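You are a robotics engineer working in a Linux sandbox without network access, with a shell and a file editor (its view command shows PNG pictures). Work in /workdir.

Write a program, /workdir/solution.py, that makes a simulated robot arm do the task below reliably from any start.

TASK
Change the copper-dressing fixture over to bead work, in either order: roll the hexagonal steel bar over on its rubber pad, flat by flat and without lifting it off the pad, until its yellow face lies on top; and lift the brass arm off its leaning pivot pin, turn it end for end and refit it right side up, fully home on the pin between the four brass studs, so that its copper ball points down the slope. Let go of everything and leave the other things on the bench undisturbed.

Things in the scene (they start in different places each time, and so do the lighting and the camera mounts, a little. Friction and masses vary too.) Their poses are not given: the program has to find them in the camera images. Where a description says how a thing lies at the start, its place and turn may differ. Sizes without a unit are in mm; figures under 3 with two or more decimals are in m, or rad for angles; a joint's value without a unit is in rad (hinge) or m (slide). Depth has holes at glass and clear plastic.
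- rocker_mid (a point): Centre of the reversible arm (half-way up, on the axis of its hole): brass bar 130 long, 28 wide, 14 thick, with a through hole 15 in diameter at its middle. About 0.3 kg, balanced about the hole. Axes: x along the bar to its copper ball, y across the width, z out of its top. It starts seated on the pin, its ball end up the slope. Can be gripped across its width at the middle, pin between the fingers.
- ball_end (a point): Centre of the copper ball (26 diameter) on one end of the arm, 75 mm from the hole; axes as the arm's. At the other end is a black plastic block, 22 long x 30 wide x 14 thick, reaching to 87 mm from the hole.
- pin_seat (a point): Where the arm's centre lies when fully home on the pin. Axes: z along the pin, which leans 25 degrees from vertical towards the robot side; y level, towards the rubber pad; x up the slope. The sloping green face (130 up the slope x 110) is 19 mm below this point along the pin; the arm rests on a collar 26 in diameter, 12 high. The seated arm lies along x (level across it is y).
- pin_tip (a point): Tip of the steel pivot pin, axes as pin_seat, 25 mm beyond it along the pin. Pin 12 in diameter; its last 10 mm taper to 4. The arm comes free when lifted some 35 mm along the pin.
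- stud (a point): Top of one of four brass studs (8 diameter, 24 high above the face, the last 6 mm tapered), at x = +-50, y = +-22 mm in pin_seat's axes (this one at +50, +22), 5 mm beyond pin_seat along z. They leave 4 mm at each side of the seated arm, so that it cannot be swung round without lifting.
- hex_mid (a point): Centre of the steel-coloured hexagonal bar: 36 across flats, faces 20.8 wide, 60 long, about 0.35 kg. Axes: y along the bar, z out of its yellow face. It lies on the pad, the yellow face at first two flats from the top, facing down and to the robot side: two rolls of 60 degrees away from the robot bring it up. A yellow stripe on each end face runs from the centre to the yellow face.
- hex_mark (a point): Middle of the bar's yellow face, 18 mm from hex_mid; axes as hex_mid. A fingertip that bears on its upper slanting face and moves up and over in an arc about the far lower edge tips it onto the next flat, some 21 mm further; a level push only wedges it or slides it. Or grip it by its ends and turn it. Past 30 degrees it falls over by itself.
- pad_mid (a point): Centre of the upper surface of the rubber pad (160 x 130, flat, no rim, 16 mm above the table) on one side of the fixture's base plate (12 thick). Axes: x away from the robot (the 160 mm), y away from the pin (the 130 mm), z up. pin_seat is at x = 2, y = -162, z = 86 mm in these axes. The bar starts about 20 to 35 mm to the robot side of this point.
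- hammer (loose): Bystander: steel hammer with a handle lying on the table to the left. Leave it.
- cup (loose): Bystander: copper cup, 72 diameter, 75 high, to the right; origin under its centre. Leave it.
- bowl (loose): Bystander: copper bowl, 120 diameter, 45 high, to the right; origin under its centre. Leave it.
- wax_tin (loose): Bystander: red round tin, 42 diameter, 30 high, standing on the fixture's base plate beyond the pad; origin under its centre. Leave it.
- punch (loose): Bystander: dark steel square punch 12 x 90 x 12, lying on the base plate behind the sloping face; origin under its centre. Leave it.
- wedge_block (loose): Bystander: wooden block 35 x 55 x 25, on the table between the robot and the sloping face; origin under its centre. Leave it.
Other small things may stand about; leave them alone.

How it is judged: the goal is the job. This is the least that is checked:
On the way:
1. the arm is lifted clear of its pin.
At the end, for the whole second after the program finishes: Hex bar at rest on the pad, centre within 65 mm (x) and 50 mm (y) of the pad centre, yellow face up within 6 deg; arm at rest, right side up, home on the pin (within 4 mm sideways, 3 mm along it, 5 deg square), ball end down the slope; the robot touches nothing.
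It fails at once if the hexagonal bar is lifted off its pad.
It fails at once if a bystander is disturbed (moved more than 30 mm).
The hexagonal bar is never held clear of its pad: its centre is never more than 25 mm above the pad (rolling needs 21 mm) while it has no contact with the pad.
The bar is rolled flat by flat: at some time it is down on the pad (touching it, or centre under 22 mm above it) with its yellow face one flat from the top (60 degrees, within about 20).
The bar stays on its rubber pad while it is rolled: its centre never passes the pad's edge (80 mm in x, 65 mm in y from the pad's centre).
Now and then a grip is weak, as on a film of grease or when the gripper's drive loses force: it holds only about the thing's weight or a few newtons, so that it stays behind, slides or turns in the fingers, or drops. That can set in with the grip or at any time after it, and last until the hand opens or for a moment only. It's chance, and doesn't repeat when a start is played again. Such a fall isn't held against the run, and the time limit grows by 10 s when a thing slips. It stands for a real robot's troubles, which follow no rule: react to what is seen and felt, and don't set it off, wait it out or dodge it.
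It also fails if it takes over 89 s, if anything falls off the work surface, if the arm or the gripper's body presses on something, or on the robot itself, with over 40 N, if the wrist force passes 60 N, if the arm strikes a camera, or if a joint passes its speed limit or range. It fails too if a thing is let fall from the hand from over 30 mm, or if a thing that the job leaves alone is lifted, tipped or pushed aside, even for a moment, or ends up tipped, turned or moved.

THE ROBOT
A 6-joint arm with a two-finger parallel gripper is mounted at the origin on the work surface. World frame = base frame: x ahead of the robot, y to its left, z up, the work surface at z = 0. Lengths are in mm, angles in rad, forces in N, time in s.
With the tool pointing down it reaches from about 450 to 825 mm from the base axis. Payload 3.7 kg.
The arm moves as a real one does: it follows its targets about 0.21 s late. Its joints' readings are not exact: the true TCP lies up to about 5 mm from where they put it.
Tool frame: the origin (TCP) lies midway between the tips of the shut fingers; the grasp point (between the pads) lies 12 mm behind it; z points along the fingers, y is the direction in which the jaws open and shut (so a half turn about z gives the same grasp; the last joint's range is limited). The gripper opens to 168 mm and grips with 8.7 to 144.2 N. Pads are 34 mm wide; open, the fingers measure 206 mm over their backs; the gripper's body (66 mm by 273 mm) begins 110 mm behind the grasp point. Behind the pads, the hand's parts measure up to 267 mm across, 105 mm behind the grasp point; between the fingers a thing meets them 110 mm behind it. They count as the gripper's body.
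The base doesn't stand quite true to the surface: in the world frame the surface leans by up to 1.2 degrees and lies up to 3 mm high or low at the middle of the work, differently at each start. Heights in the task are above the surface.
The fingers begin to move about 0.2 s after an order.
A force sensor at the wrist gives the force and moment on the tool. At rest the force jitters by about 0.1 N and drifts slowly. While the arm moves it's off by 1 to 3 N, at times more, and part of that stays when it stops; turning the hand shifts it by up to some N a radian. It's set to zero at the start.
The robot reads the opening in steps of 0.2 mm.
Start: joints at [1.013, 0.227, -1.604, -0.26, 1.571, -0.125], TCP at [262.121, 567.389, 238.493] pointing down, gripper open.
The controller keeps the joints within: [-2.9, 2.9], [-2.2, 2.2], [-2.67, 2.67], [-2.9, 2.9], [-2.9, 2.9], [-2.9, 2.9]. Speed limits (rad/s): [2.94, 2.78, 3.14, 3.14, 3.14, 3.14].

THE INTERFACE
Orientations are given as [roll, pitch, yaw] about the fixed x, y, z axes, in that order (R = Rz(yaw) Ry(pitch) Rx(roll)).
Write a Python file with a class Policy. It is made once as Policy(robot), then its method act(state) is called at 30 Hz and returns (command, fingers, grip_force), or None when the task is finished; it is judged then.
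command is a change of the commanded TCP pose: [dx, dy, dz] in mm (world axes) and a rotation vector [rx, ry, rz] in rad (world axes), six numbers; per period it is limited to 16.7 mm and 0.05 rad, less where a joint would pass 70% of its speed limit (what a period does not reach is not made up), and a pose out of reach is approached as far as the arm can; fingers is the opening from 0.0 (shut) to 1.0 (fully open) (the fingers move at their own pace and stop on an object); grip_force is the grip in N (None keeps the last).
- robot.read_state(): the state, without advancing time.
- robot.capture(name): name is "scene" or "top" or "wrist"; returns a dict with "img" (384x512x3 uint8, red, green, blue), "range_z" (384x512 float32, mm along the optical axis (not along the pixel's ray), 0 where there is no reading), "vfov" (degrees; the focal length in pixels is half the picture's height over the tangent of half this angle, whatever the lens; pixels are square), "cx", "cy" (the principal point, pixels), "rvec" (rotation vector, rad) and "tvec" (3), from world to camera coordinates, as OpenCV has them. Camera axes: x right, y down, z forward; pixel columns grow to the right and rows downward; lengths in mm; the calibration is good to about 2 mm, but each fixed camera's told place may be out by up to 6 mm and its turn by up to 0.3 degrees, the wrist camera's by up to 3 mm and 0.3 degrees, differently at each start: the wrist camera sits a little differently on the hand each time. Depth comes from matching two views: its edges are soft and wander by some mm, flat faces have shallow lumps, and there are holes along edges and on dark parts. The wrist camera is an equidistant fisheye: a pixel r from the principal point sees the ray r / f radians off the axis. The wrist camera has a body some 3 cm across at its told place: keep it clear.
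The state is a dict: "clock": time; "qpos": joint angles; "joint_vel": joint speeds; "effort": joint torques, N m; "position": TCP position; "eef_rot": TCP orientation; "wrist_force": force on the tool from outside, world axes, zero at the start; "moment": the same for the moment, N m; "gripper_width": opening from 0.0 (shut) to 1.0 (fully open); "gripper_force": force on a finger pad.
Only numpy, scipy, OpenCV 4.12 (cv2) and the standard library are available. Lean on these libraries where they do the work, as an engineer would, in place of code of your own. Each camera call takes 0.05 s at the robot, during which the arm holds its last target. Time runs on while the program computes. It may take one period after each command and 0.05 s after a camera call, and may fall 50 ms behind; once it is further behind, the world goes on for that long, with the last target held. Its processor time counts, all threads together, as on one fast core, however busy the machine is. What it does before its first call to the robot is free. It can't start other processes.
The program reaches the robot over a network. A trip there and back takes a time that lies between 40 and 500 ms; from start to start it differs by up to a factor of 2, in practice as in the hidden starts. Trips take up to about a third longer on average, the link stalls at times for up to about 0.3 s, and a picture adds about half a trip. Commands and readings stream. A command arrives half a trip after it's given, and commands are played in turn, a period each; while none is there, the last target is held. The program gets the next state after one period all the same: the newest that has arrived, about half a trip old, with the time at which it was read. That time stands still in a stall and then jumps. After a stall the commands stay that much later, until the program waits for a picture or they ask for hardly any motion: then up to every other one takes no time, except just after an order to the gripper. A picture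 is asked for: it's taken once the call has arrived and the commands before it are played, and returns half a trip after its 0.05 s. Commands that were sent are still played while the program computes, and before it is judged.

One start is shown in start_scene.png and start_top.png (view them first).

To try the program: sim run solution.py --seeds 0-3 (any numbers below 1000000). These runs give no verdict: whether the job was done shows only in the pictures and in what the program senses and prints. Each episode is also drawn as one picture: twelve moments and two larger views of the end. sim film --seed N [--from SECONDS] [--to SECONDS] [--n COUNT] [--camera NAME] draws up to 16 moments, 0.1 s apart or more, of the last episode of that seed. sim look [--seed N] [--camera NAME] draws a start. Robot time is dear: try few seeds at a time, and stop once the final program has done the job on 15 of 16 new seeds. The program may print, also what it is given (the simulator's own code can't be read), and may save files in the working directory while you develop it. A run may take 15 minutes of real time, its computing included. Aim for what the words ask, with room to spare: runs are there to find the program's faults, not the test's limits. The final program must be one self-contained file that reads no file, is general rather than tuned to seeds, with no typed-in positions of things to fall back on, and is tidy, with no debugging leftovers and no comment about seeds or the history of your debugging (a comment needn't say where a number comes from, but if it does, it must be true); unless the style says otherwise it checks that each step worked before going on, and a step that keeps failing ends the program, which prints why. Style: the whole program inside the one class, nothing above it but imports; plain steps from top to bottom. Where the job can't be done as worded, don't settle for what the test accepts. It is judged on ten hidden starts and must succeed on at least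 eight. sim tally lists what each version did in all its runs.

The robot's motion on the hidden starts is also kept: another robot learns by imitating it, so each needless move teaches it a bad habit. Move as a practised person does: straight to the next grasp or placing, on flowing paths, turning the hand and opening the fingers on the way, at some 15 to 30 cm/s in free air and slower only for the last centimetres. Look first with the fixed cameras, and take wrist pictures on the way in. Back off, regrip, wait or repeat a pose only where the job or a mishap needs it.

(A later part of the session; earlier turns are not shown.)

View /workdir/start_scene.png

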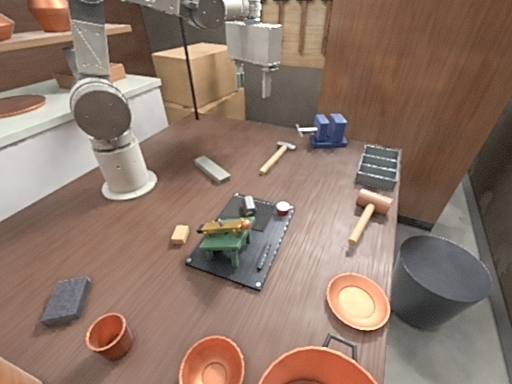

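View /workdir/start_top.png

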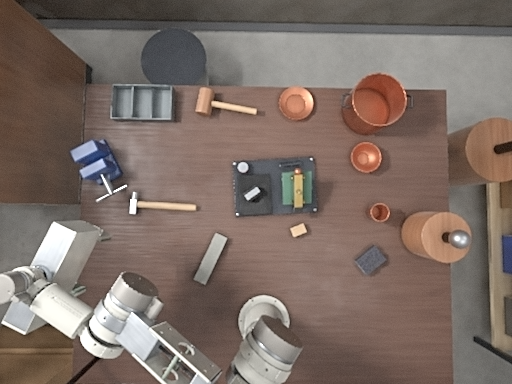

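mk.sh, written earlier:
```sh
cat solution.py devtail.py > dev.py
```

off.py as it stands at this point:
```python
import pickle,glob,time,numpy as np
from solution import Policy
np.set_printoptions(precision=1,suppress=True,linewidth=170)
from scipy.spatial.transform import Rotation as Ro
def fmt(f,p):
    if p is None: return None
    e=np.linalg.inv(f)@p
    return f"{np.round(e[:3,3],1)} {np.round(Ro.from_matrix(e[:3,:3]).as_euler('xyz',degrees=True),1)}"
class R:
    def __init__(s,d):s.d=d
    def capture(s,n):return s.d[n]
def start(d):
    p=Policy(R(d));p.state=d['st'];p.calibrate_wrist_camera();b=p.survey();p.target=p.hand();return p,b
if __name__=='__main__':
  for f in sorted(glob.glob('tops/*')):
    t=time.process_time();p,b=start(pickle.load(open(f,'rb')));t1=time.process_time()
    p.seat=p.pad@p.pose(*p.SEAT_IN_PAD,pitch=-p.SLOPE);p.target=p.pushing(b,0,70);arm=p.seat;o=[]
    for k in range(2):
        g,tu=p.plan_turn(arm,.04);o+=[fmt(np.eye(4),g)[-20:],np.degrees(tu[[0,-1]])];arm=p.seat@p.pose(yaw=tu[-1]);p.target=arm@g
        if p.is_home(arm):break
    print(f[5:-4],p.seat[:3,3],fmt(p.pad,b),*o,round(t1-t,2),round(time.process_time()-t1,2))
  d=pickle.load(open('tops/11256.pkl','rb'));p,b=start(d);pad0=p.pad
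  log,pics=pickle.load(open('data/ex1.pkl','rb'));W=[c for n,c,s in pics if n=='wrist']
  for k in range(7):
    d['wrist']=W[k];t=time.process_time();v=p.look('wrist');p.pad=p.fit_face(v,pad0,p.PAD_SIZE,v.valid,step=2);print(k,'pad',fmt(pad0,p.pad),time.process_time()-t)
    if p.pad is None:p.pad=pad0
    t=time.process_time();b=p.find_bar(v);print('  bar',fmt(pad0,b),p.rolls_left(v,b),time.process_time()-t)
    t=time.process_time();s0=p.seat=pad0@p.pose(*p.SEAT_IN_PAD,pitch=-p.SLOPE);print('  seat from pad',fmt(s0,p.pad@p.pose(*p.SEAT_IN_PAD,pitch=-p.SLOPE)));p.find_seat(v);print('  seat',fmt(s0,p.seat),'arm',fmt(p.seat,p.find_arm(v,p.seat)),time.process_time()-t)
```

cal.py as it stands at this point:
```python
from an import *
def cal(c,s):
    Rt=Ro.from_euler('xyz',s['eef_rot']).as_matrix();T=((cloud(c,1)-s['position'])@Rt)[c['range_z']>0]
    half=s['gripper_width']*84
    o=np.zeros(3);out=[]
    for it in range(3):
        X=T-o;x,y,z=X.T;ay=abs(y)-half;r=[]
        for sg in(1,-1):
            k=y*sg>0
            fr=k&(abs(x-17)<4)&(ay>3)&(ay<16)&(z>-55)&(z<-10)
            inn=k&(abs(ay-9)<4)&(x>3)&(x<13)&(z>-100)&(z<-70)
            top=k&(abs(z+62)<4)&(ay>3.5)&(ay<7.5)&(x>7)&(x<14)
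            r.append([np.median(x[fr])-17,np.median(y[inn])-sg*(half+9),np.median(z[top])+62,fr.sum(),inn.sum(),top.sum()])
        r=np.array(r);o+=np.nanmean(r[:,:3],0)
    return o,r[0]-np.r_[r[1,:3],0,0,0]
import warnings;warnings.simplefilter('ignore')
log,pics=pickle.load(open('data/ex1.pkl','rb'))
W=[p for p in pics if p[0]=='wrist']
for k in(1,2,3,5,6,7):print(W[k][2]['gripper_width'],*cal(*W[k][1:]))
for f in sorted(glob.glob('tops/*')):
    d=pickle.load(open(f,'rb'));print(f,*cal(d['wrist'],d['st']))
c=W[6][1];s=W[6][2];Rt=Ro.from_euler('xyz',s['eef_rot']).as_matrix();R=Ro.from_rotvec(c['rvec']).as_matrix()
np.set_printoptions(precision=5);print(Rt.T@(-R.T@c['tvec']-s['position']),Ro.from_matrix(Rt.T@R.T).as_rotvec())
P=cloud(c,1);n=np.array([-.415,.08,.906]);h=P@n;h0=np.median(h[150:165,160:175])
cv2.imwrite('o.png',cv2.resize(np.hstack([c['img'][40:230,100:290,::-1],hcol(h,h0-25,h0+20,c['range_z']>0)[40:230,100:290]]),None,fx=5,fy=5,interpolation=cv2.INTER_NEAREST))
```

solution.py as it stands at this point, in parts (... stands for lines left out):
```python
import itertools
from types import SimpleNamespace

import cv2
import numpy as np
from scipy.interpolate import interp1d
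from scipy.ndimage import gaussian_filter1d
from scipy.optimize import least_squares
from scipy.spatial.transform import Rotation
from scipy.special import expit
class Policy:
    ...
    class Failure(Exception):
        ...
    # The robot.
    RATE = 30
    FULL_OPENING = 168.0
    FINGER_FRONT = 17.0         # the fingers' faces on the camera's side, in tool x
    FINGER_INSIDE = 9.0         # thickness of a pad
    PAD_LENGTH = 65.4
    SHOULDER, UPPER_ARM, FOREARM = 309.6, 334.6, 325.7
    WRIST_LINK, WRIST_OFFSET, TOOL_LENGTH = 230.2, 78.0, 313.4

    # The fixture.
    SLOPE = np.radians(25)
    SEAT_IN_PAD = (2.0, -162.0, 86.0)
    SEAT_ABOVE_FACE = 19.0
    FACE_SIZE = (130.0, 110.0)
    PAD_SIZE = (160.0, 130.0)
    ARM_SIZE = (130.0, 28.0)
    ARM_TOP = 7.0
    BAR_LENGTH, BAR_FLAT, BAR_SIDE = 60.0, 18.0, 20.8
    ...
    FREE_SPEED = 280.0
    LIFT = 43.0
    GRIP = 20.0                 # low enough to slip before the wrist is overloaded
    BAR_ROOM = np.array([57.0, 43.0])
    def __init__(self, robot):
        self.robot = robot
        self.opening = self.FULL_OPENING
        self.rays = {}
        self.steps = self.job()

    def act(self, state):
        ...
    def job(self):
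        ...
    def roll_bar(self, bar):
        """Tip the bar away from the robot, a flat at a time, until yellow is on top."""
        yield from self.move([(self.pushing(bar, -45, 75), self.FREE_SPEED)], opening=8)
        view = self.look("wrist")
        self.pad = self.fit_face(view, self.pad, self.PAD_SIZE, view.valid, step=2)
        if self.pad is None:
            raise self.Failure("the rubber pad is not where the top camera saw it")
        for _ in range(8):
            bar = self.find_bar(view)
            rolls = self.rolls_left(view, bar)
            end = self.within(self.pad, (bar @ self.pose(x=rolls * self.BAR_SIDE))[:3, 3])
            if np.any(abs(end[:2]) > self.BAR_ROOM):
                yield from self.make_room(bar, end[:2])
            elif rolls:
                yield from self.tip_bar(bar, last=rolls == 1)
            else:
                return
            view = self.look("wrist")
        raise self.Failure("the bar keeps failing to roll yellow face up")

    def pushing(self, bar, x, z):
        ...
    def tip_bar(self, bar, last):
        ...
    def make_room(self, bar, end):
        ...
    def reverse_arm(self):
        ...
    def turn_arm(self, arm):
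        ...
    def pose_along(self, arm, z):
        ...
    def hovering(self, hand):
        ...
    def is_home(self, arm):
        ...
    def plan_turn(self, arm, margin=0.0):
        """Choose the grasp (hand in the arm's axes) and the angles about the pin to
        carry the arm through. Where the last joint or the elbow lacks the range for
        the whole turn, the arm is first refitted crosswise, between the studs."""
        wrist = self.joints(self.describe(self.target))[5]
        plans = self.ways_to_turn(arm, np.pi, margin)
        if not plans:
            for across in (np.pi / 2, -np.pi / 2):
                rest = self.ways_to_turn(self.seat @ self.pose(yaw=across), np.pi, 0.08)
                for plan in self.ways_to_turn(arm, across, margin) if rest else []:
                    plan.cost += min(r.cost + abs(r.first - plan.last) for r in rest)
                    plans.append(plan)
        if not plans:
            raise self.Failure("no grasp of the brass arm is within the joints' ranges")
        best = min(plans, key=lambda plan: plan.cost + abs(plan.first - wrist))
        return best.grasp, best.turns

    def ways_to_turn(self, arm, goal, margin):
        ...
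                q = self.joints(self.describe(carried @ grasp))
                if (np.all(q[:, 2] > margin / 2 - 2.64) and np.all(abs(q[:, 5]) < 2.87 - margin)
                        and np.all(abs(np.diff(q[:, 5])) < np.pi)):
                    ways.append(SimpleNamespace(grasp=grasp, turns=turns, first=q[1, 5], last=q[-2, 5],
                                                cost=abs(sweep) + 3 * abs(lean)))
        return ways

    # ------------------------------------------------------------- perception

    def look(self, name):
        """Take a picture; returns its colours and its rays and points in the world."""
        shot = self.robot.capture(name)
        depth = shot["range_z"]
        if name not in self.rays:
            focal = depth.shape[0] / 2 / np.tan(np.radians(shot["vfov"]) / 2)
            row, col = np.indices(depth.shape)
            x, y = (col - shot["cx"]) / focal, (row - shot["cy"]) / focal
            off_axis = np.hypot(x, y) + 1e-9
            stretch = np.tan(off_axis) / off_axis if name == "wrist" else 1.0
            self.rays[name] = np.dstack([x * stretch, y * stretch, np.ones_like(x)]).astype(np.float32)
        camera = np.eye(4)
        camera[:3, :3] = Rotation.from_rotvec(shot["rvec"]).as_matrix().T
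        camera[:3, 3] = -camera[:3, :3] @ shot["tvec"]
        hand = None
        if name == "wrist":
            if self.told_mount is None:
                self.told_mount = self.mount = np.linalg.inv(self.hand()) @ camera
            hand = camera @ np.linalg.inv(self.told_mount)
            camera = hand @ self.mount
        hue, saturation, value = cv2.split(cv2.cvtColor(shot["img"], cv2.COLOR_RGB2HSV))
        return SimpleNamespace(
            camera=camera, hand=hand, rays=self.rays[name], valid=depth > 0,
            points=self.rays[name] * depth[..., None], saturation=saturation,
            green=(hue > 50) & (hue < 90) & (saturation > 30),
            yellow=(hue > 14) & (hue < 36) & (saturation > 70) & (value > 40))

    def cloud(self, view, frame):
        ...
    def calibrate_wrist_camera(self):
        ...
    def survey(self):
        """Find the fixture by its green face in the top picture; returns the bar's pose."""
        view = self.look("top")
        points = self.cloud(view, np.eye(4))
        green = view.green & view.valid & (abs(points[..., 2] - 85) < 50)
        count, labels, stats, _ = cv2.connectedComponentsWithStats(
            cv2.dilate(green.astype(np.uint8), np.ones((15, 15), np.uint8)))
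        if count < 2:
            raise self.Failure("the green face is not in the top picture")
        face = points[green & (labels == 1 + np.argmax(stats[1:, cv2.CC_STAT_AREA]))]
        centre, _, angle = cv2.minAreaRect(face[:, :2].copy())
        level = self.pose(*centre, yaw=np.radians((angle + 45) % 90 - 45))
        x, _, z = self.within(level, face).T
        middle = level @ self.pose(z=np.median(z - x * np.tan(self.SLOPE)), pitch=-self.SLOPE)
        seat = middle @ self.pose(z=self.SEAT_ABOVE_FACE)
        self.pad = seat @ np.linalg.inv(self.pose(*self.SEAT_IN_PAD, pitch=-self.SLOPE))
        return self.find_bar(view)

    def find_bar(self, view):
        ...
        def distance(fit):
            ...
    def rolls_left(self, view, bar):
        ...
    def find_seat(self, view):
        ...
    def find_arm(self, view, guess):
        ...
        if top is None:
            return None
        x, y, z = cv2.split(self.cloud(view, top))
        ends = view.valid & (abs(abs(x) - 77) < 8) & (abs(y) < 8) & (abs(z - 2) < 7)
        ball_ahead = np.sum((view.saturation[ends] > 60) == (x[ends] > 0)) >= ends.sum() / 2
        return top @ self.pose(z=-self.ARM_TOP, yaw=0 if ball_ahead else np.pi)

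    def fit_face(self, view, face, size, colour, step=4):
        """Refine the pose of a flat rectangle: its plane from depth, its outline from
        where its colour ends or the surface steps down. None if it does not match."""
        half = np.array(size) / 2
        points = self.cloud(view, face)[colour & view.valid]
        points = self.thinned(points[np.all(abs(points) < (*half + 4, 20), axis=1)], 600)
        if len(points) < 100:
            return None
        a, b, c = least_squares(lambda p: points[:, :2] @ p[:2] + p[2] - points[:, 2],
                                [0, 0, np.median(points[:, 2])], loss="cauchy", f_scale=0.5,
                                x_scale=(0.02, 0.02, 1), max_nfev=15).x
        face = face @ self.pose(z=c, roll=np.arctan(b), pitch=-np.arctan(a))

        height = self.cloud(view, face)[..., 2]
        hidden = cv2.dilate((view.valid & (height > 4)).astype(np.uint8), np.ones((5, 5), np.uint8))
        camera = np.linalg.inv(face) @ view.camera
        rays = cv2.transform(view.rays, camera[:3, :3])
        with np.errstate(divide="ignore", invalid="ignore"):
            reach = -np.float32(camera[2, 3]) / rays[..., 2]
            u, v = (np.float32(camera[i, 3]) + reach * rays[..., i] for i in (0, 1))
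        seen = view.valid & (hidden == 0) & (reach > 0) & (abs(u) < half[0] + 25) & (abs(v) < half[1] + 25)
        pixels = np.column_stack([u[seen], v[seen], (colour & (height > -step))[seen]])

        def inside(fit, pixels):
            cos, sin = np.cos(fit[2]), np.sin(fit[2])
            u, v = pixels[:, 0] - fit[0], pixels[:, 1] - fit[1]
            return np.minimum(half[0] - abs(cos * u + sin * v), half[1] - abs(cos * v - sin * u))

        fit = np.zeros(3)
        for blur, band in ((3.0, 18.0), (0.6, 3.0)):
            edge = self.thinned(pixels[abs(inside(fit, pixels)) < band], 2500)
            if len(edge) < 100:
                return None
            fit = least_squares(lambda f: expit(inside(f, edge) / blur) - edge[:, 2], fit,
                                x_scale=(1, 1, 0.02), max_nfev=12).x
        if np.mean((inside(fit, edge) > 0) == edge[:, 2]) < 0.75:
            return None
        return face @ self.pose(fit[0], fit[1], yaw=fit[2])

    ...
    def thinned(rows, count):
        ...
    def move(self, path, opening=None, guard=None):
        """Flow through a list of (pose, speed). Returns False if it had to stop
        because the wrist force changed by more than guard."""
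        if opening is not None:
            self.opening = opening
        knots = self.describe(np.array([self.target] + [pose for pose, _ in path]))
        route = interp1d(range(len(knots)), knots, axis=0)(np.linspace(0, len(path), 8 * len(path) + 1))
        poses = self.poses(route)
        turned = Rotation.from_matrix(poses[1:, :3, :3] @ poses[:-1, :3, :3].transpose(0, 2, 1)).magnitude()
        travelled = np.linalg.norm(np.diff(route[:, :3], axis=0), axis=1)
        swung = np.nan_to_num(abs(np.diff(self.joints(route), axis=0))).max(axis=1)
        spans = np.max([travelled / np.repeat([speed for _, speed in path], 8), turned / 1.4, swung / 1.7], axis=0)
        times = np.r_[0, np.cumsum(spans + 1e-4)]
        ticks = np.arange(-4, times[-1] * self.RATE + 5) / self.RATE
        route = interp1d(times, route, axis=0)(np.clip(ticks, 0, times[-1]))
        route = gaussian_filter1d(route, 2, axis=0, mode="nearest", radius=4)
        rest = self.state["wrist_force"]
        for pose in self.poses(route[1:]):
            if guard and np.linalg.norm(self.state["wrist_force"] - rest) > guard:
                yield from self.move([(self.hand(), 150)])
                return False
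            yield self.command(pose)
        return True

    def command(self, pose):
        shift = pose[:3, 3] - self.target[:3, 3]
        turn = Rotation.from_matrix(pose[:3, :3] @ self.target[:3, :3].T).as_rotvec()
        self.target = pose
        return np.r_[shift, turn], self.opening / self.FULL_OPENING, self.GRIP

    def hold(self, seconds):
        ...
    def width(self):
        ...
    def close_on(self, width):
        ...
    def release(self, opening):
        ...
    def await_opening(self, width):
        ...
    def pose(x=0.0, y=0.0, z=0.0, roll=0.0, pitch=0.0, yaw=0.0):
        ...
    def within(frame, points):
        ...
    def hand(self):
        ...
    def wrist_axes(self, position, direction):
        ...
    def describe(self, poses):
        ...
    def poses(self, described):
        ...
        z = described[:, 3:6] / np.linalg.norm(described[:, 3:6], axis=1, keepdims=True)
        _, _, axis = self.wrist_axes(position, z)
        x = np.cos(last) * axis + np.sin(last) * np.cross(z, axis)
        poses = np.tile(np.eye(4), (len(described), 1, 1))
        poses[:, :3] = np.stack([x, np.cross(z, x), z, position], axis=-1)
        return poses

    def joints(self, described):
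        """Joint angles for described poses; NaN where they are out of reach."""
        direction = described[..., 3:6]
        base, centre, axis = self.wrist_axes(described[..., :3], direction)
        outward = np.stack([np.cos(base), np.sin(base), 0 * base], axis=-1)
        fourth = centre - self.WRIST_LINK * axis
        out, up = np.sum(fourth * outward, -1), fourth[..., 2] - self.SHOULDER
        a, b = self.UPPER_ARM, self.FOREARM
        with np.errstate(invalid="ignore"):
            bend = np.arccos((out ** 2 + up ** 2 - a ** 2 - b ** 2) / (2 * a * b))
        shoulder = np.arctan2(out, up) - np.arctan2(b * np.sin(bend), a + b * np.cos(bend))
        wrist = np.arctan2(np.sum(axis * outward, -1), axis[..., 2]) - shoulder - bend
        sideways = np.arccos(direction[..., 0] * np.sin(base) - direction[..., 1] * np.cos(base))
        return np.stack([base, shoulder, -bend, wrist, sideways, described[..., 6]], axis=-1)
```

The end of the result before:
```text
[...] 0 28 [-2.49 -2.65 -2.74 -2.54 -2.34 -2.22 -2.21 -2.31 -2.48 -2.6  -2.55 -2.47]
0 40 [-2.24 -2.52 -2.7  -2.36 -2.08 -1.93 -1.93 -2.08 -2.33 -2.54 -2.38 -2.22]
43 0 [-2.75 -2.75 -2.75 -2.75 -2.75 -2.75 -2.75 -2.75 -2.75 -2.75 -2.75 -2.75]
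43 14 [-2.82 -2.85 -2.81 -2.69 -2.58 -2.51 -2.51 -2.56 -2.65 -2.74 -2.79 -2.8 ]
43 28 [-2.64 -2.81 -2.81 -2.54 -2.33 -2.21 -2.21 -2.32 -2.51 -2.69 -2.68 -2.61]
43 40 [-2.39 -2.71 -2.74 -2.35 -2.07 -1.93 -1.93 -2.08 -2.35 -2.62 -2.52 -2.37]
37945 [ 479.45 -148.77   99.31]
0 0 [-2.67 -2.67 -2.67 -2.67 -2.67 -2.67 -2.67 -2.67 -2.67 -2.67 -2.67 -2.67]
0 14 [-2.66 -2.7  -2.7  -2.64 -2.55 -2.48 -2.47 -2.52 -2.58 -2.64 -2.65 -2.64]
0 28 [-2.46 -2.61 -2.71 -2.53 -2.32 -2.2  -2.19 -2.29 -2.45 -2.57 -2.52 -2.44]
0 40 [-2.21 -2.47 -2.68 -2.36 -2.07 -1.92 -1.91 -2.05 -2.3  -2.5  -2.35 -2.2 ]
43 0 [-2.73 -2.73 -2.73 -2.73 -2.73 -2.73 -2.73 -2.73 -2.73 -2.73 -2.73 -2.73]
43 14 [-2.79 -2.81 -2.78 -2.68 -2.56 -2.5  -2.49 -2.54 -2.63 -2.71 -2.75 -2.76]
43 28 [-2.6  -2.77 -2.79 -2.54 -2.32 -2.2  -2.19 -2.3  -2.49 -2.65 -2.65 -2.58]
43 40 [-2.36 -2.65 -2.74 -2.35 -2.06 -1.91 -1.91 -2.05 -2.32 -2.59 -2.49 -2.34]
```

```bash
cd /workdir; python3 - <<'E'
s=open('solution.py').read()
def rep(a,b,n=1):
    global s
    assert s.count(a)>=1,a
    s=s.replace(a,b)
rep('''WRIST_LINK, WRIST_OFFSET, TOOL_LENGTH = 230.2, 78.0, 313.4
''','''WRIST_LINK, WRIST_OFFSET, TOOL_LENGTH = 230.2, 78.0, 313.4
    TIGHTEST_FOLD = 161.0       # least distance from the shoulder to the fourth joint
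''')
rep("for across in (np.pi / 2, -np.pi / 2):","for across in np.radians([90, -90, 75, -75, 105, -105, 60, -60, 120, -120]):")
rep("yaw=across), np.pi, 0.08)","yaw=across), np.pi, margin + 0.02)")
a=s.index("        ways = []\n");b=s.index("    # ------------------------------------------------------------- perception")
s=s[:a]+'''        leans = np.radians(np.tile(np.arange(-35, 36, 5), 2))
        if self.grasps is None:
            self.grasps = np.array([self.pose(pitch=lean) @ self.pose(z=4 * abs(lean) - 9, roll=np.pi, yaw=flip)
                                    for lean, flip in zip(leans, np.repeat([0, np.pi], len(leans) // 2))])
        ways = []
        for sweep in (ahead, ahead - 2 * np.pi):
            if abs(sweep) > 1.1 * np.pi:
                continue
            turns = start + np.linspace(0, sweep, 9)
            carried = np.array([arm] + [self.seat @ self.pose(z=self.LIFT, yaw=turn) for turn in turns]
                               + [self.seat @ self.pose(yaw=goal)])
            described = self.describe(carried @ self.grasps[:, None])
            last, room = described[..., 6], self.elbow_room(described)
            possible = (np.all(abs(last) < 2.87 - margin, axis=1) & np.all(abs(np.diff(last)) < np.pi, axis=1)
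                        & np.all(room[:, [0, -1]] > 50 * margin, axis=1) & np.all(room > 50 * margin - 22, axis=1))
            ways += [SimpleNamespace(grasp=self.grasps[i], turns=turns, first=last[i, 0], last=last[i, -1],
                                     cost=abs(sweep) + 3 * abs(leans[i]) + max(0, -room[i].min()) / 30)
                     for i in np.flatnonzero(possible)]
        return ways

'''+s[b:]
rep("        self.rays = {}\n","        self.rays = {}\n        self.grasps = None\n")
rep("import itertools\n","")
rep('''        poses = self.poses(route)
        turned =''','''        route = self.spare_elbow(route)
        poses = self.poses(route)
        turned =''')
rep('''        spans = np.max([travelled / np.repeat([speed for _, speed in path], 8), turned / 1.4, swung / 1.7], axis=0)''',
'''        tilted = np.linalg.norm(np.diff(route[:, 3:6], axis=0), axis=1)
        speeds = np.repeat([speed for _, speed in path], 8)
        spans = np.max([travelled / speeds, turned / 1.4, tilted / 0.7, swung / 1.7], axis=0)''')
rep('''    def command(self, pose):''','''    def spare_elbow(self, route):
        """Stand the hand more upright wherever the elbow would fold too far."""
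        for _ in range(6):
            lacking = np.maximum(0, -self.elbow_room(route))
            route[:, 3:5] *= 1 - lacking[:, None] / 80
            route[:, 3:6] /= np.linalg.norm(route[:, 3:6], axis=1, keepdims=True)
        return route

    def command(self, pose):''')
a=s.index("    def joints(self")
s=s[:a]+'''    def fourth_joint(self, described):
        """The base joint's angle, the fourth joint's place out from and above the
        shoulder, and the wrist link's angle from the vertical."""
        base, centre, axis = self.wrist_axes(described[..., :3], described[..., 3:6])
        outward = np.stack([np.cos(base), np.sin(base), 0 * base], axis=-1)
        place = centre - self.WRIST_LINK * axis
        return (base, np.sum(place * outward, -1), place[..., 2] - self.SHOULDER,
                np.arctan2(np.sum(axis * outward, -1), axis[..., 2]))

    def elbow_room(self, described):
        """How much nearer the fourth joint may come to the shoulder or the column under it."""
        _, out, up, _ = self.fourth_joint(described)
        return np.hypot(out, np.maximum(up, 0)) - self.TIGHTEST_FOLD

    def joints(self, described):
        """Joint angles for described poses."""
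        base, out, up, link = self.fourth_joint(described)
        a, b = self.UPPER_ARM, self.FOREARM
        bend = np.arccos(np.clip((out ** 2 + up ** 2 - a ** 2 - b ** 2) / (2 * a * b), -1, 1))
        shoulder = np.arctan2(out, up) - np.arctan2(b * np.sin(bend), a + b * np.cos(bend))
        sideways = np.arccos(described[..., 3] * np.sin(base) - described[..., 4] * np.cos(base))
        return np.stack([base, shoulder, -bend, link - shoulder - bend, sideways, described[..., 6]], axis=-1)
'''
rep("np.nan_to_num(abs(np.diff(self.joints(route), axis=0))).max(axis=1)","abs(np.diff(self.joints(route), axis=0)).max(axis=1)")
rep("wrist = self.joints(self.describe(self.target))[5]","wrist = self.describe(self.target)[6]")
open('solution.py','w').write(s)
E
OMP_NUM_THREADS=1 OPENBLAS_NUM_THREADS=1 python3 off.py
```

```text
11256 [ 612.4 -149.9  107.1] [ 1.6 -3.8  0. ] [0.  0.  9.9] 9.] [180.   0.   0.] [-0. 90.] 9.] [180.   0. 180.] [ 90. 180.] 0.18 0.06
20284 [514.4 -74.5 102.2] [-15.7  15.6   0. ] [  0.    0.  -14.8] 9.] [180.   0.   0.] [ -0. -90.] 9.] [180.   0. 180.] [ -90. -180.] 0.12 0.04
23455 [594.2  56.5 100.2] [-14.2  19.4   0. ] [ 0.   0.  -4.9] 9.] [180.   0.   0.] [  -0. -120.] 9.] [180.   0. 180.] [-120. -180.] 0.12 0.05
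25647 [484.3  91.2 100.9] [-14.9 -22.8   0. ] [ 0.   0.  -7.2] .2] [180.  10.   0.] [  0. 120.] .6] [180.  25. 180.] [120. 180.] 0.12 0.04
30774 [664.5 -72.6 108.9] [-58.5   5.    0. ] [0.  0.  9.4] 9.] [180.   0.   0.] [-0. 90.] 9.] [180.   0. 180.] [ 90. 180.] 0.18 0.06
31774 [483.  -34.4 108. ] [ 3.8 -4.2  0. ] [ 0.   0.  -5.8] .4] [180.  35.   0.] [ 0. 90.] . ] [180.  30. 180.] [ 90. 180.] 0.21 0.05
33345 [528.3  33.5  97.7] [-40.6 -20.6   0. ] [ 0.  0. 24.] 9.] [180.   0.   0.] [  -0. -120.] 9.] [180.   0. 180.] [-120. -180.] 0.26 0.06
33604 [ 620.3 -207.5  101.4] [-14.9  21.6   0. ] [  0.    0.  -30.1] 9.] [180.   0.   0.] [  -0. -180.] 0.25 0.01
34168 [582.2 -31.9  99.3] [-7.5  5.4  0. ] [0.  0.  2.5] 9.] [180.   0.   0.] [ 0. 90.] 9.] [180.   0. 180.] [ 90. 180.] 0.25 0.07
35197 [645.9   4.6  97.1] [  1.2 -14.2   0. ] [ 0.   0.  30.3] 9.] [180.   0.   0.] [ 0. 90.] 9.] [180.   0. 180.] [ 90. 180.] 0.27 0.06
35232 [644.8 -77.7 112. ] [-6.7 10.  -0. ] [0.  0.  0.3] 9.] [180.   0.   0.] [  -0. -120.] 9.] [180.   0. 180.] [-120. -180.] 0.27 0.07
36755 [602.9 -69.  102.9] [24.8 -1.8  0. ] [  0.    0.  -37.6] 9.] [180.   0.   0.] [   0. -180.] 0.22 0.01
37118 [598.5 -99.2 102.4] [-4.4 10.7  0. ] [ 0.   0.  12.8] 9.] [180.   0.   0.] [-0. 90.] 9.] [180.   0. 180.] [ 90. 180.] 0.26 0.06
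37264 [492.5 -24.5 104.1] [-11.7   1.4   0. ] [0.  0.  2.5] .4] [180.  35.   0.] [-0. 90.] .1] [180.  20. 180.] [ 90. 180.] 0.26 0.05
37945 [ 479.4 -148.8   99.3] [-16.2 -15.2   0. ] [0.  0.  3.2] . ] [180.  30.   0.] [  -0. -105.] .7] [180.  15. 180.] [-105. -180.] 0.23 0.05
39243 [ 553.3 -164.3  110.4] [-19.8 -11.5   0. ] [ 0.   0.  17.7] 9.] [180.   0.   0.] [   0. -180.] 0.26 0.01
39856 [539.   -3.6 103. ] [23.3 19.3 -0. ] [0.  0.  3.5] 9.] [180.   0.   0.] [   0. -120.] 9.] [180.   0. 180.] [-120. -180.] 0.28 0.06
4792 [534.   90.9 110.9] [ -6.  -18.5   0. ] [  0.    0.  -21.2] 9.] [180.   0.   0.] [ 0. 90.] 9.] [180.   0. 180.] [ 90. 180.] 0.29 0.06
51656 [ 615.3 -100.5  106.5] [-48.6  10.4   0. ] [ 0.   0.  12.9] 9.] [180.   0.   0.] [  -0. -120.] 9.] [180.   0. 180.] [-120. -180.] 0.28 0.07
67754 [ 530.1 -128.    99.3] [-25.1  -6.1   0. ] [ 0.   0.  15.8] 9.] [180.   0.   0.] [   0. -120.] 9.] [180.   0. 180.] [-120. -180.] 0.27 0.05
0 pad [-17.    6.8   2.4] [ 1.4 -0.   0.5] 0.10504747100000067
  bar [-4.3 -3.9  2.1] [ 1.3 -0.3 10.9] 2 0.03533849
  seat from pad [-14.8   4.9   5.3] [ 1.4 -0.  -0.1]
  seat [-14.4   7.7   6. ] [ 1.5 -0.2 -0.2] arm [-2.6  0.3 -0.1] [-1.1 -0.1  0.2] 0.15615993000000028
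1 pad [-17.    6.6   2.5] [ 1.3 -0.1  0.5] 0.08047998600000028
  bar [-4.2 -4.5  2.2] [ 1.3 -0.4 11.8] 2 0.03741114099999976
  seat from pad [-14.8   4.7   5.5] [ 1.4 -0.1 -0.1]
  seat [-13.9   7.7   6.2] [ 1.3 -0.2 -0. ] arm [-2.8  0.  -0.2] [-1.2 -0.  -0. ] 0.1357800899999999
2 pad [-16.1   6.5   1.8] [ 1.3 -0.2  0.3] 0.0989878510000004
  bar [-3.3 -3.9  1.6] [ 1.3 -0.4 11. ] 2 0.037967880000000065
  seat from pad [-15.    4.6   4.9] [ 1.3 -0.1 -0.3]
  seat [-13.8   9.    5.6] [ 1.1 -0.3  0.4] arm [-26.2   1.7  -0.4] [-2.1 -0.5 -1.2] 0.1245497860000011
3 pad [-14.4   6.3   1.9] [ 1.1 -0.1  0.2] 0.09051653499999901
  bar [-2.  -4.9  1.7] [ 1.1 -0.4 11.1] 2 0.04682596800000027
  seat from pad [-13.1   4.7   4.7] [ 1.1 -0.1 -0.2]
  seat [-11.9   7.8   5.6] [ 1.1 -0.4 -0.6] arm [-4.  -0.  -0.2] [-1.8 -0.  -0. ] 0.12411995599999948
4 pad [-16.1   5.8   4. ] [1.4 0.  0.5] 0.09806803299999878
  bar [-2.9 -4.   3.8] [ 1.4 -0.2 11. ] 2 0.03353683599999968
  seat from pad [-13.2   3.7   6.1] [ 1.5  0.  -0.1]
  seat [-13.3   4.6   7.3] [ 1.2 -0.3  0.5] arm [-1.2  1.2  0.2] [ 0.7  0.2 -0.8] 0.15436496100000063
5 pad [-16.3   5.8   4.1] [ 1.1 -0.3  0.3] 0.09092580099999914
  bar [-2.9 -4.1  4. ] [ 1.  -0.5 10.8] 2 0.03824340900000145
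  seat from pad [-14.    4.3   7.7] [ 1.1 -0.3 -0.2]
  seat [-13.4   3.9   7.4] [ 1.2 -0.2 -0.1] arm [-1.1  1.5  0.1] [0.3 0.  0.4] 0.13960593499999874
6 pad [-16.    4.1   3. ] [ 0.9 -0.4  0.3] 0.07262833999999962
  bar [-2.9 -6.   2.9] [ 0.8 -0.6 10.9] 2 0.03384909199999875
  seat from pad [-14.    2.8   7.1] [ 1.  -0.4 -0.1]
  seat [-12.9   3.9   7.8] [ 0.7 -0.4  0. ] arm [-3.2 -0.  -0. ] [ 0.1 -0.1  0.1] 0.12644133000000046
```

```bash
cd /workdir; python3 - <<'E'
s=open('solution.py').read()
a=s.index("        centre, _, angle = cv2.minAreaRect");b=s.index("        seat = middle @")
s=s[:a]+'''        for _ in range(2):
            centre, _, angle = cv2.minAreaRect(face[:, :2].copy())
            middle = self.pose(*centre, yaw=np.radians((angle + 45) % 90 - 45))
            x, _, z = self.within(middle, face).T
            middle = middle @ self.pose(z=np.median(z - x * np.tan(self.SLOPE)), pitch=-self.SLOPE)
            face = face[abs(self.within(middle, face)[:, 2]) < 6]
'''+s[b:]
open('solution.py','w').write(s)
E
cat > ov.py <<'E'
from off import *
import cv2
def rect(p,v,f,size,S=5,ext=(100,70)):
    # rectified picture of plane f
    u,w=np.meshgrid(np.arange(-ext[0],ext[0],1/S),np.arange(ext[1],-ext[1],-1/S))
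    X=np.dstack([u,w,0*u,1+0*u])@(np.linalg.inv(v.camera)@f).T
    c=v.shot;fo=192/np.tan(np.radians(c['vfov'])/2);r=np.hypot(X[...,0],X[...,1]);th=np.arctan2(r,X[...,2])
    im=cv2.remap(c['img'][...,::-1].copy(),(c['cx']+fo*th*X[...,0]/r).astype('f4'),(c['cy']+fo*th*X[...,1]/r).astype('f4'),cv2.INTER_CUBIC)
    o=np.array(ext)*S;h=np.array(size)*S/2
    cv2.rectangle(im,(o-h).astype(int),(o+h).astype(int),(0,0,255),1);cv2.circle(im,o,int(7.5*S),(0,0,255),1)
    return im
if __name__=='__main__':
  d=pickle.load(open('tops/11256.pkl','rb'));p,b=start(d);pad0=p.pad;print(fmt(pad0,b))
  log,pics=pickle.load(open('data/ex1.pkl','rb'));W=[c for n,c,s in pics if n=='wrist'];o=[]
  for k in(5,6):
    d['wrist']=W[k];v=p.look('wrist');v.shot=W[k];print(fmt(pad0,p.fit_face(v,pad0,p.PAD_SIZE,v.valid,step=2)))
    p.seat=pad0@p.pose(*p.SEAT_IN_PAD,pitch=-p.SLOPE);p.find_seat(v);a=p.find_arm(v,p.seat)
    L=p.cloud(v,p.seat)[v.valid];print('cam',fmt(p.seat,v.camera))
    for z0,z1 in((10,14),(16,20),(21,27)):
      k=(np.hypot(L[:,0],L[:,1])<10)&(L[:,2]>z0)&(L[:,2]<z1);print(L[k].mean(0),k.sum())
    for sx in(-50,50):
      for sy in(-22,22):
        k=(np.hypot(L[:,0]-sx,L[:,1]-sy)<5)&(L[:,2]>1)&(L[:,2]<8);print('stud',L[k].mean(0),k.sum())
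    o.append(np.hstack([rect(p,v,p.seat@p.pose(z=-19),p.FACE_SIZE),rect(p,v,a@p.pose(z=7),p.ARM_SIZE)]))
  cv2.imwrite('o.png',np.vstack(o))
E
python3 -W ignore ov.py
```

View /workdir/o.png

```text
[12.9 -8.1 -0. ] [0.  0.  6.3]
[-3.9  2.7  8.1] [ 1.1 -0.2 -0.5]
cam [102.6  56.8 289.2] [166.4   3.8 -79.4]
[ 4.6 -2.9 11.1] 7
[ 2.8 -3.3 17.7] 2
[ 8.4  0.7 23.6] 4
stud [nan nan nan] 0
stud [nan nan nan] 0
stud [ 51.1 -19.4   3.5] 25
stud [50.7 22.9  3. ] 26
[-4.   1.   7.1] [ 0.8 -0.6 -0.5]
cam [-49.8   9.3 287.9] [164.2  -3.8 132.7]
[-0.1 -0.9 12.1] 37
[-1.8 -0.4 18.3] 50
[-0.9 -0.3 23. ] 50
stud [-50.8 -22.2   3.3] 23
stud [-49.5  21.1   3.5] 32
stud [ 48.  -21.7   3.5] 22
stud [47.8 21.4  2.9] 26
```

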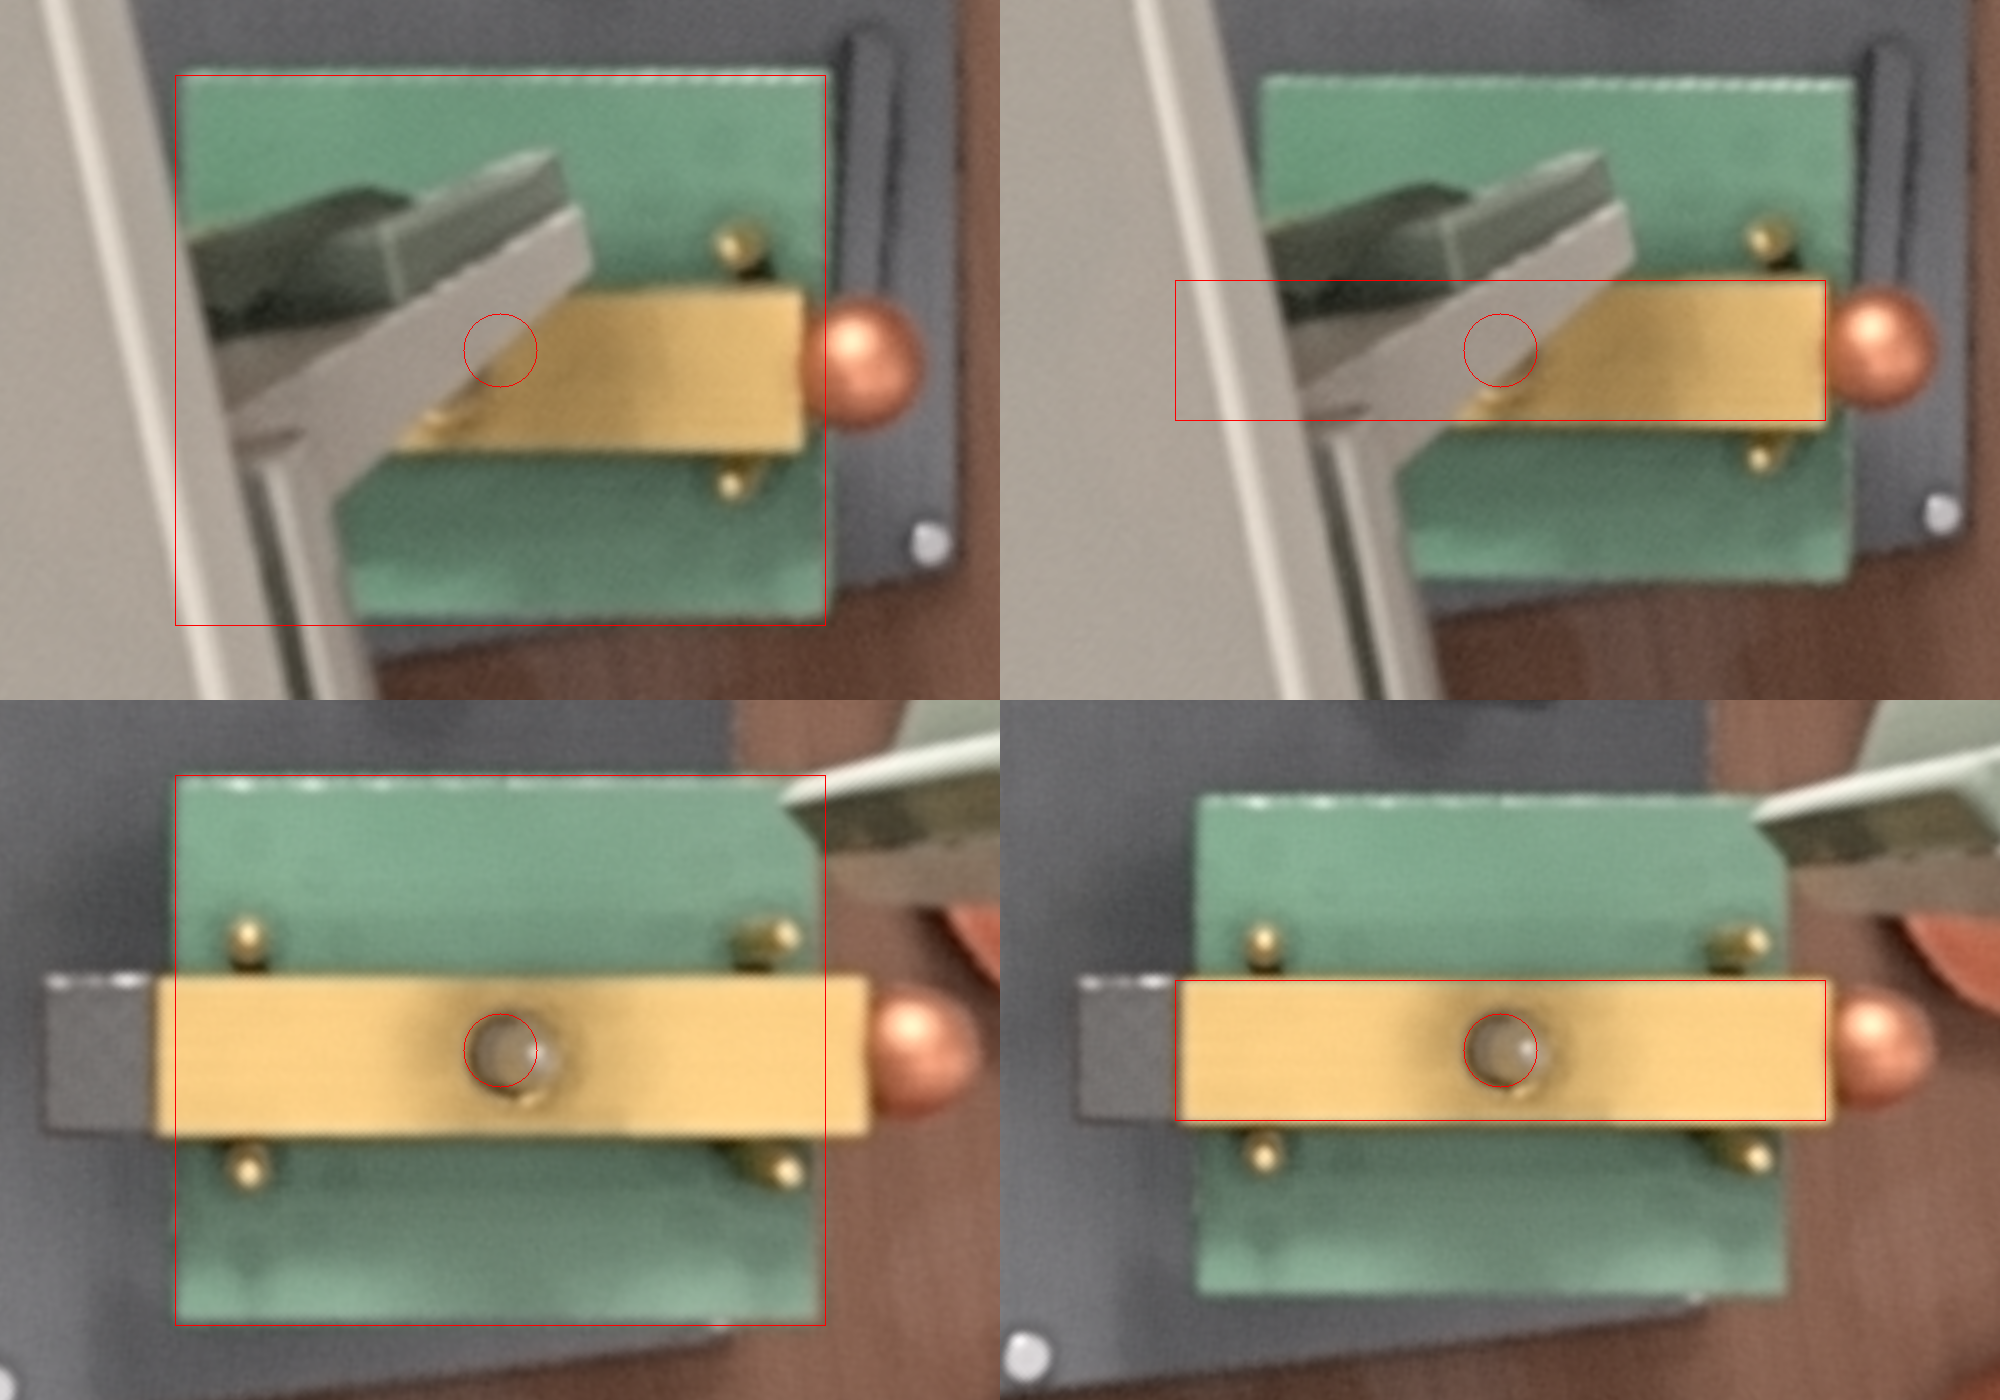

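```bash
cd /workdir; python3 - <<'E'
s=open('solution.py').read()
def rep(a,b):
    global s
    assert s.count(a)>=1,a
    s=s.replace(a,b)
rep('''        return SimpleNamespace(
            camera''','''        red, green, blue = cv2.split(shot["img"])
        return SimpleNamespace(
            camera''')
rep('''green=(hue > 50) & (hue < 90) & (saturation > 30),''','''green=(hue > 45) & (hue < 90) & (saturation > 20) & self.strong(cv2.subtract(green, cv2.max(red, blue)), 5),''')
rep('''yellow=(hue > 14) & (hue < 36) & (saturation > 70) & (value > 40))
''','''yellow=(hue > 13) & (hue < 45) & (saturation > 50) & self.strong(cv2.subtract(cv2.min(red, green), blue), 12))

    @staticmethod
    def strong(tint, least):
        """Where a tint is at least half as strong as close by: blurred edges are cut midway."""
        return (tint > least) & (tint > cv2.dilate(cv2.blur(tint, (3, 3)), np.ones((5, 5), np.uint8)) // 2)
''')
rep("hue, saturation, value =","hue, saturation, _ =")
rep("def fit_face(self, view, face, size, colour, step=4):","def fit_face(self, view, face, size, colour=None):")
rep("self.PAD_SIZE, view.valid, step=2)","self.PAD_SIZE)")
rep("points = self.cloud(view, face)[colour & view.valid]","points = self.cloud(view, face)[view.valid if colour is None else view.valid & colour]")
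rep('''        seen = view.valid & (hidden == 0) & (reach > 0) & (abs(u) < half[0] + 25) & (abs(v) < half[1] + 25)
        pixels = np.column_stack([u[seen], v[seen], (colour & (height > -step))[seen]])
''','''        seen = (hidden == 0) & (reach > 0) & (abs(u) < half[0] + 25) & (abs(v) < half[1] + 25)
        if colour is None:
            seen, on_face = seen & view.valid, height > -2
        else:
            below = cv2.erode((height < -4).astype(np.uint8), np.ones((5, 5), np.uint8))
            on_face = colour & (below == 0)
        pixels = np.column_stack([u[seen], v[seen], on_face[seen]])
''')
open('solution.py','w').write(s)
E
sed -i 's/,v.valid,step=2//' ov.py off.py; python3 -W ignore ov.py; sh mk.sh; sim run dev.py --seeds 0
```

View /workdir/o.png

```text
[14.  -8.2  0. ] [0.  0.  6.1]
[-2.8  2.5  7.8] [ 1.1 -0.2 -1.1]
cam [102.4  55.5 289. ] [166.3   3.8 -79.6]
[ 3.8 -4.3 11.1] 7
[ 5.8 -1.4 17.6] 4
[ 7.6 -0.6 23.6] 4
stud [nan nan nan] 0
stud [-48.8  25.9   5.4] 1
stud [ 50.4 -20.7   3.3] 28
stud [49.9 21.4  2.9] 26
seed 0: ran (26.4 s, 0.16 s of it while the program computed)
  peaks (forces smoothed over 0.04 s; joint_speed as a share of its limit): {'wrist_N': 11.26, 'joint_speed': 0.49}
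  printed:
    0.0 bar [ 9.5 -9.5  0. ] [ 0.   0.  10.7] rolls 
    3.0 bar [ 12.9 -11.2   0. ] [ 0.   0.  10.4] rolls 2
    5.5 bar [33.4 -7.6  0. ] [ 0.   0.  10.6] rolls 1
    7.6 bar [54.  -3.3 -0. ] [ 0.   0.  10.5] rolls 0
    7.6 plan [ 0.  0. -9.] [180.   0.   0.] [   0. -120.]
    8.9 seat moved [ 1.2 -0.   2.3] [-0.1 -0.2  0. ]
    8.9 arm: on seat [-1.7  0.3  0. ] [-0.9  0.  -0.6]  vs guess [-0.5  0.3  2.3] [-1.  -0.2 -0.6]
    8.9 plan [ 0.  0. -9.] [180.   0.   0.] [ -1. -75.]
    10.7 closed True 28.0 19.8 0.5
    12.4 arm: on seat [ 0.8  1.7 41.9] [  0.7  -0.1 -70.7]  vs guess [-1.   0.9 -1.5] [ 0.7 -0.  -0.9]
    14.7 plan [ 0.  0. -9.] [180.   0. 180.] [ -75. -180.]
    17.5 seat moved [-1.7  0.6  0.1] [-0.3  0.2  0.2]
    17.5 arm: on seat [-1.1  0.5  0. ] [  0.    0.  -73.8]  vs guess [-1.7 -2.5  0.1] [-0.2 -0.2  1.4]
    17.5 plan [ 0.  0. -9.] [180.   0. 180.] [ -74. -180.]
    19.3 closed True 27.8 20.0 0.59
    21.5 arm: on seat [ 1.1  1.2 43.1] [   0.4   -0.  -175.6]  vs guess [-0.3 -0.7 -1.4] [ 0.4 -0.1 -0.6]
    24.5 seat moved [ 1.2 -0.8 -0. ] [ 0.3 -0.2 -0.6]
    24.5 arm: on seat [-0.6 -0.1 -0. ] [   0.6   -0.  -178.8]  vs guess [-0.6  0.9 -0. ] [0.3 0.2 0.6]
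    Done: yellow face up, arm home with its ball down the slope.
    log 11256
seed 0 drawn, picture: /workdir/pics/film_26_0.png
1 run
Traceback (most recent call last):
  File "/workdir/ov.py", line 24, in <module>
    o.append(np.hstack([rect(p,v,p.seat@p.pose(z=-19),p.FACE_SIZE),rect(p,v,a@p.pose(z=7),p.ARM_SIZE)]))
                                                                            ~^~~~~~~~~~~~
ValueError: matmul: Input operand 0 does not have enough dimensions (has 0, gufunc core with signature (n?,k),(k,m?)->(n?,m?) requires 1)
```

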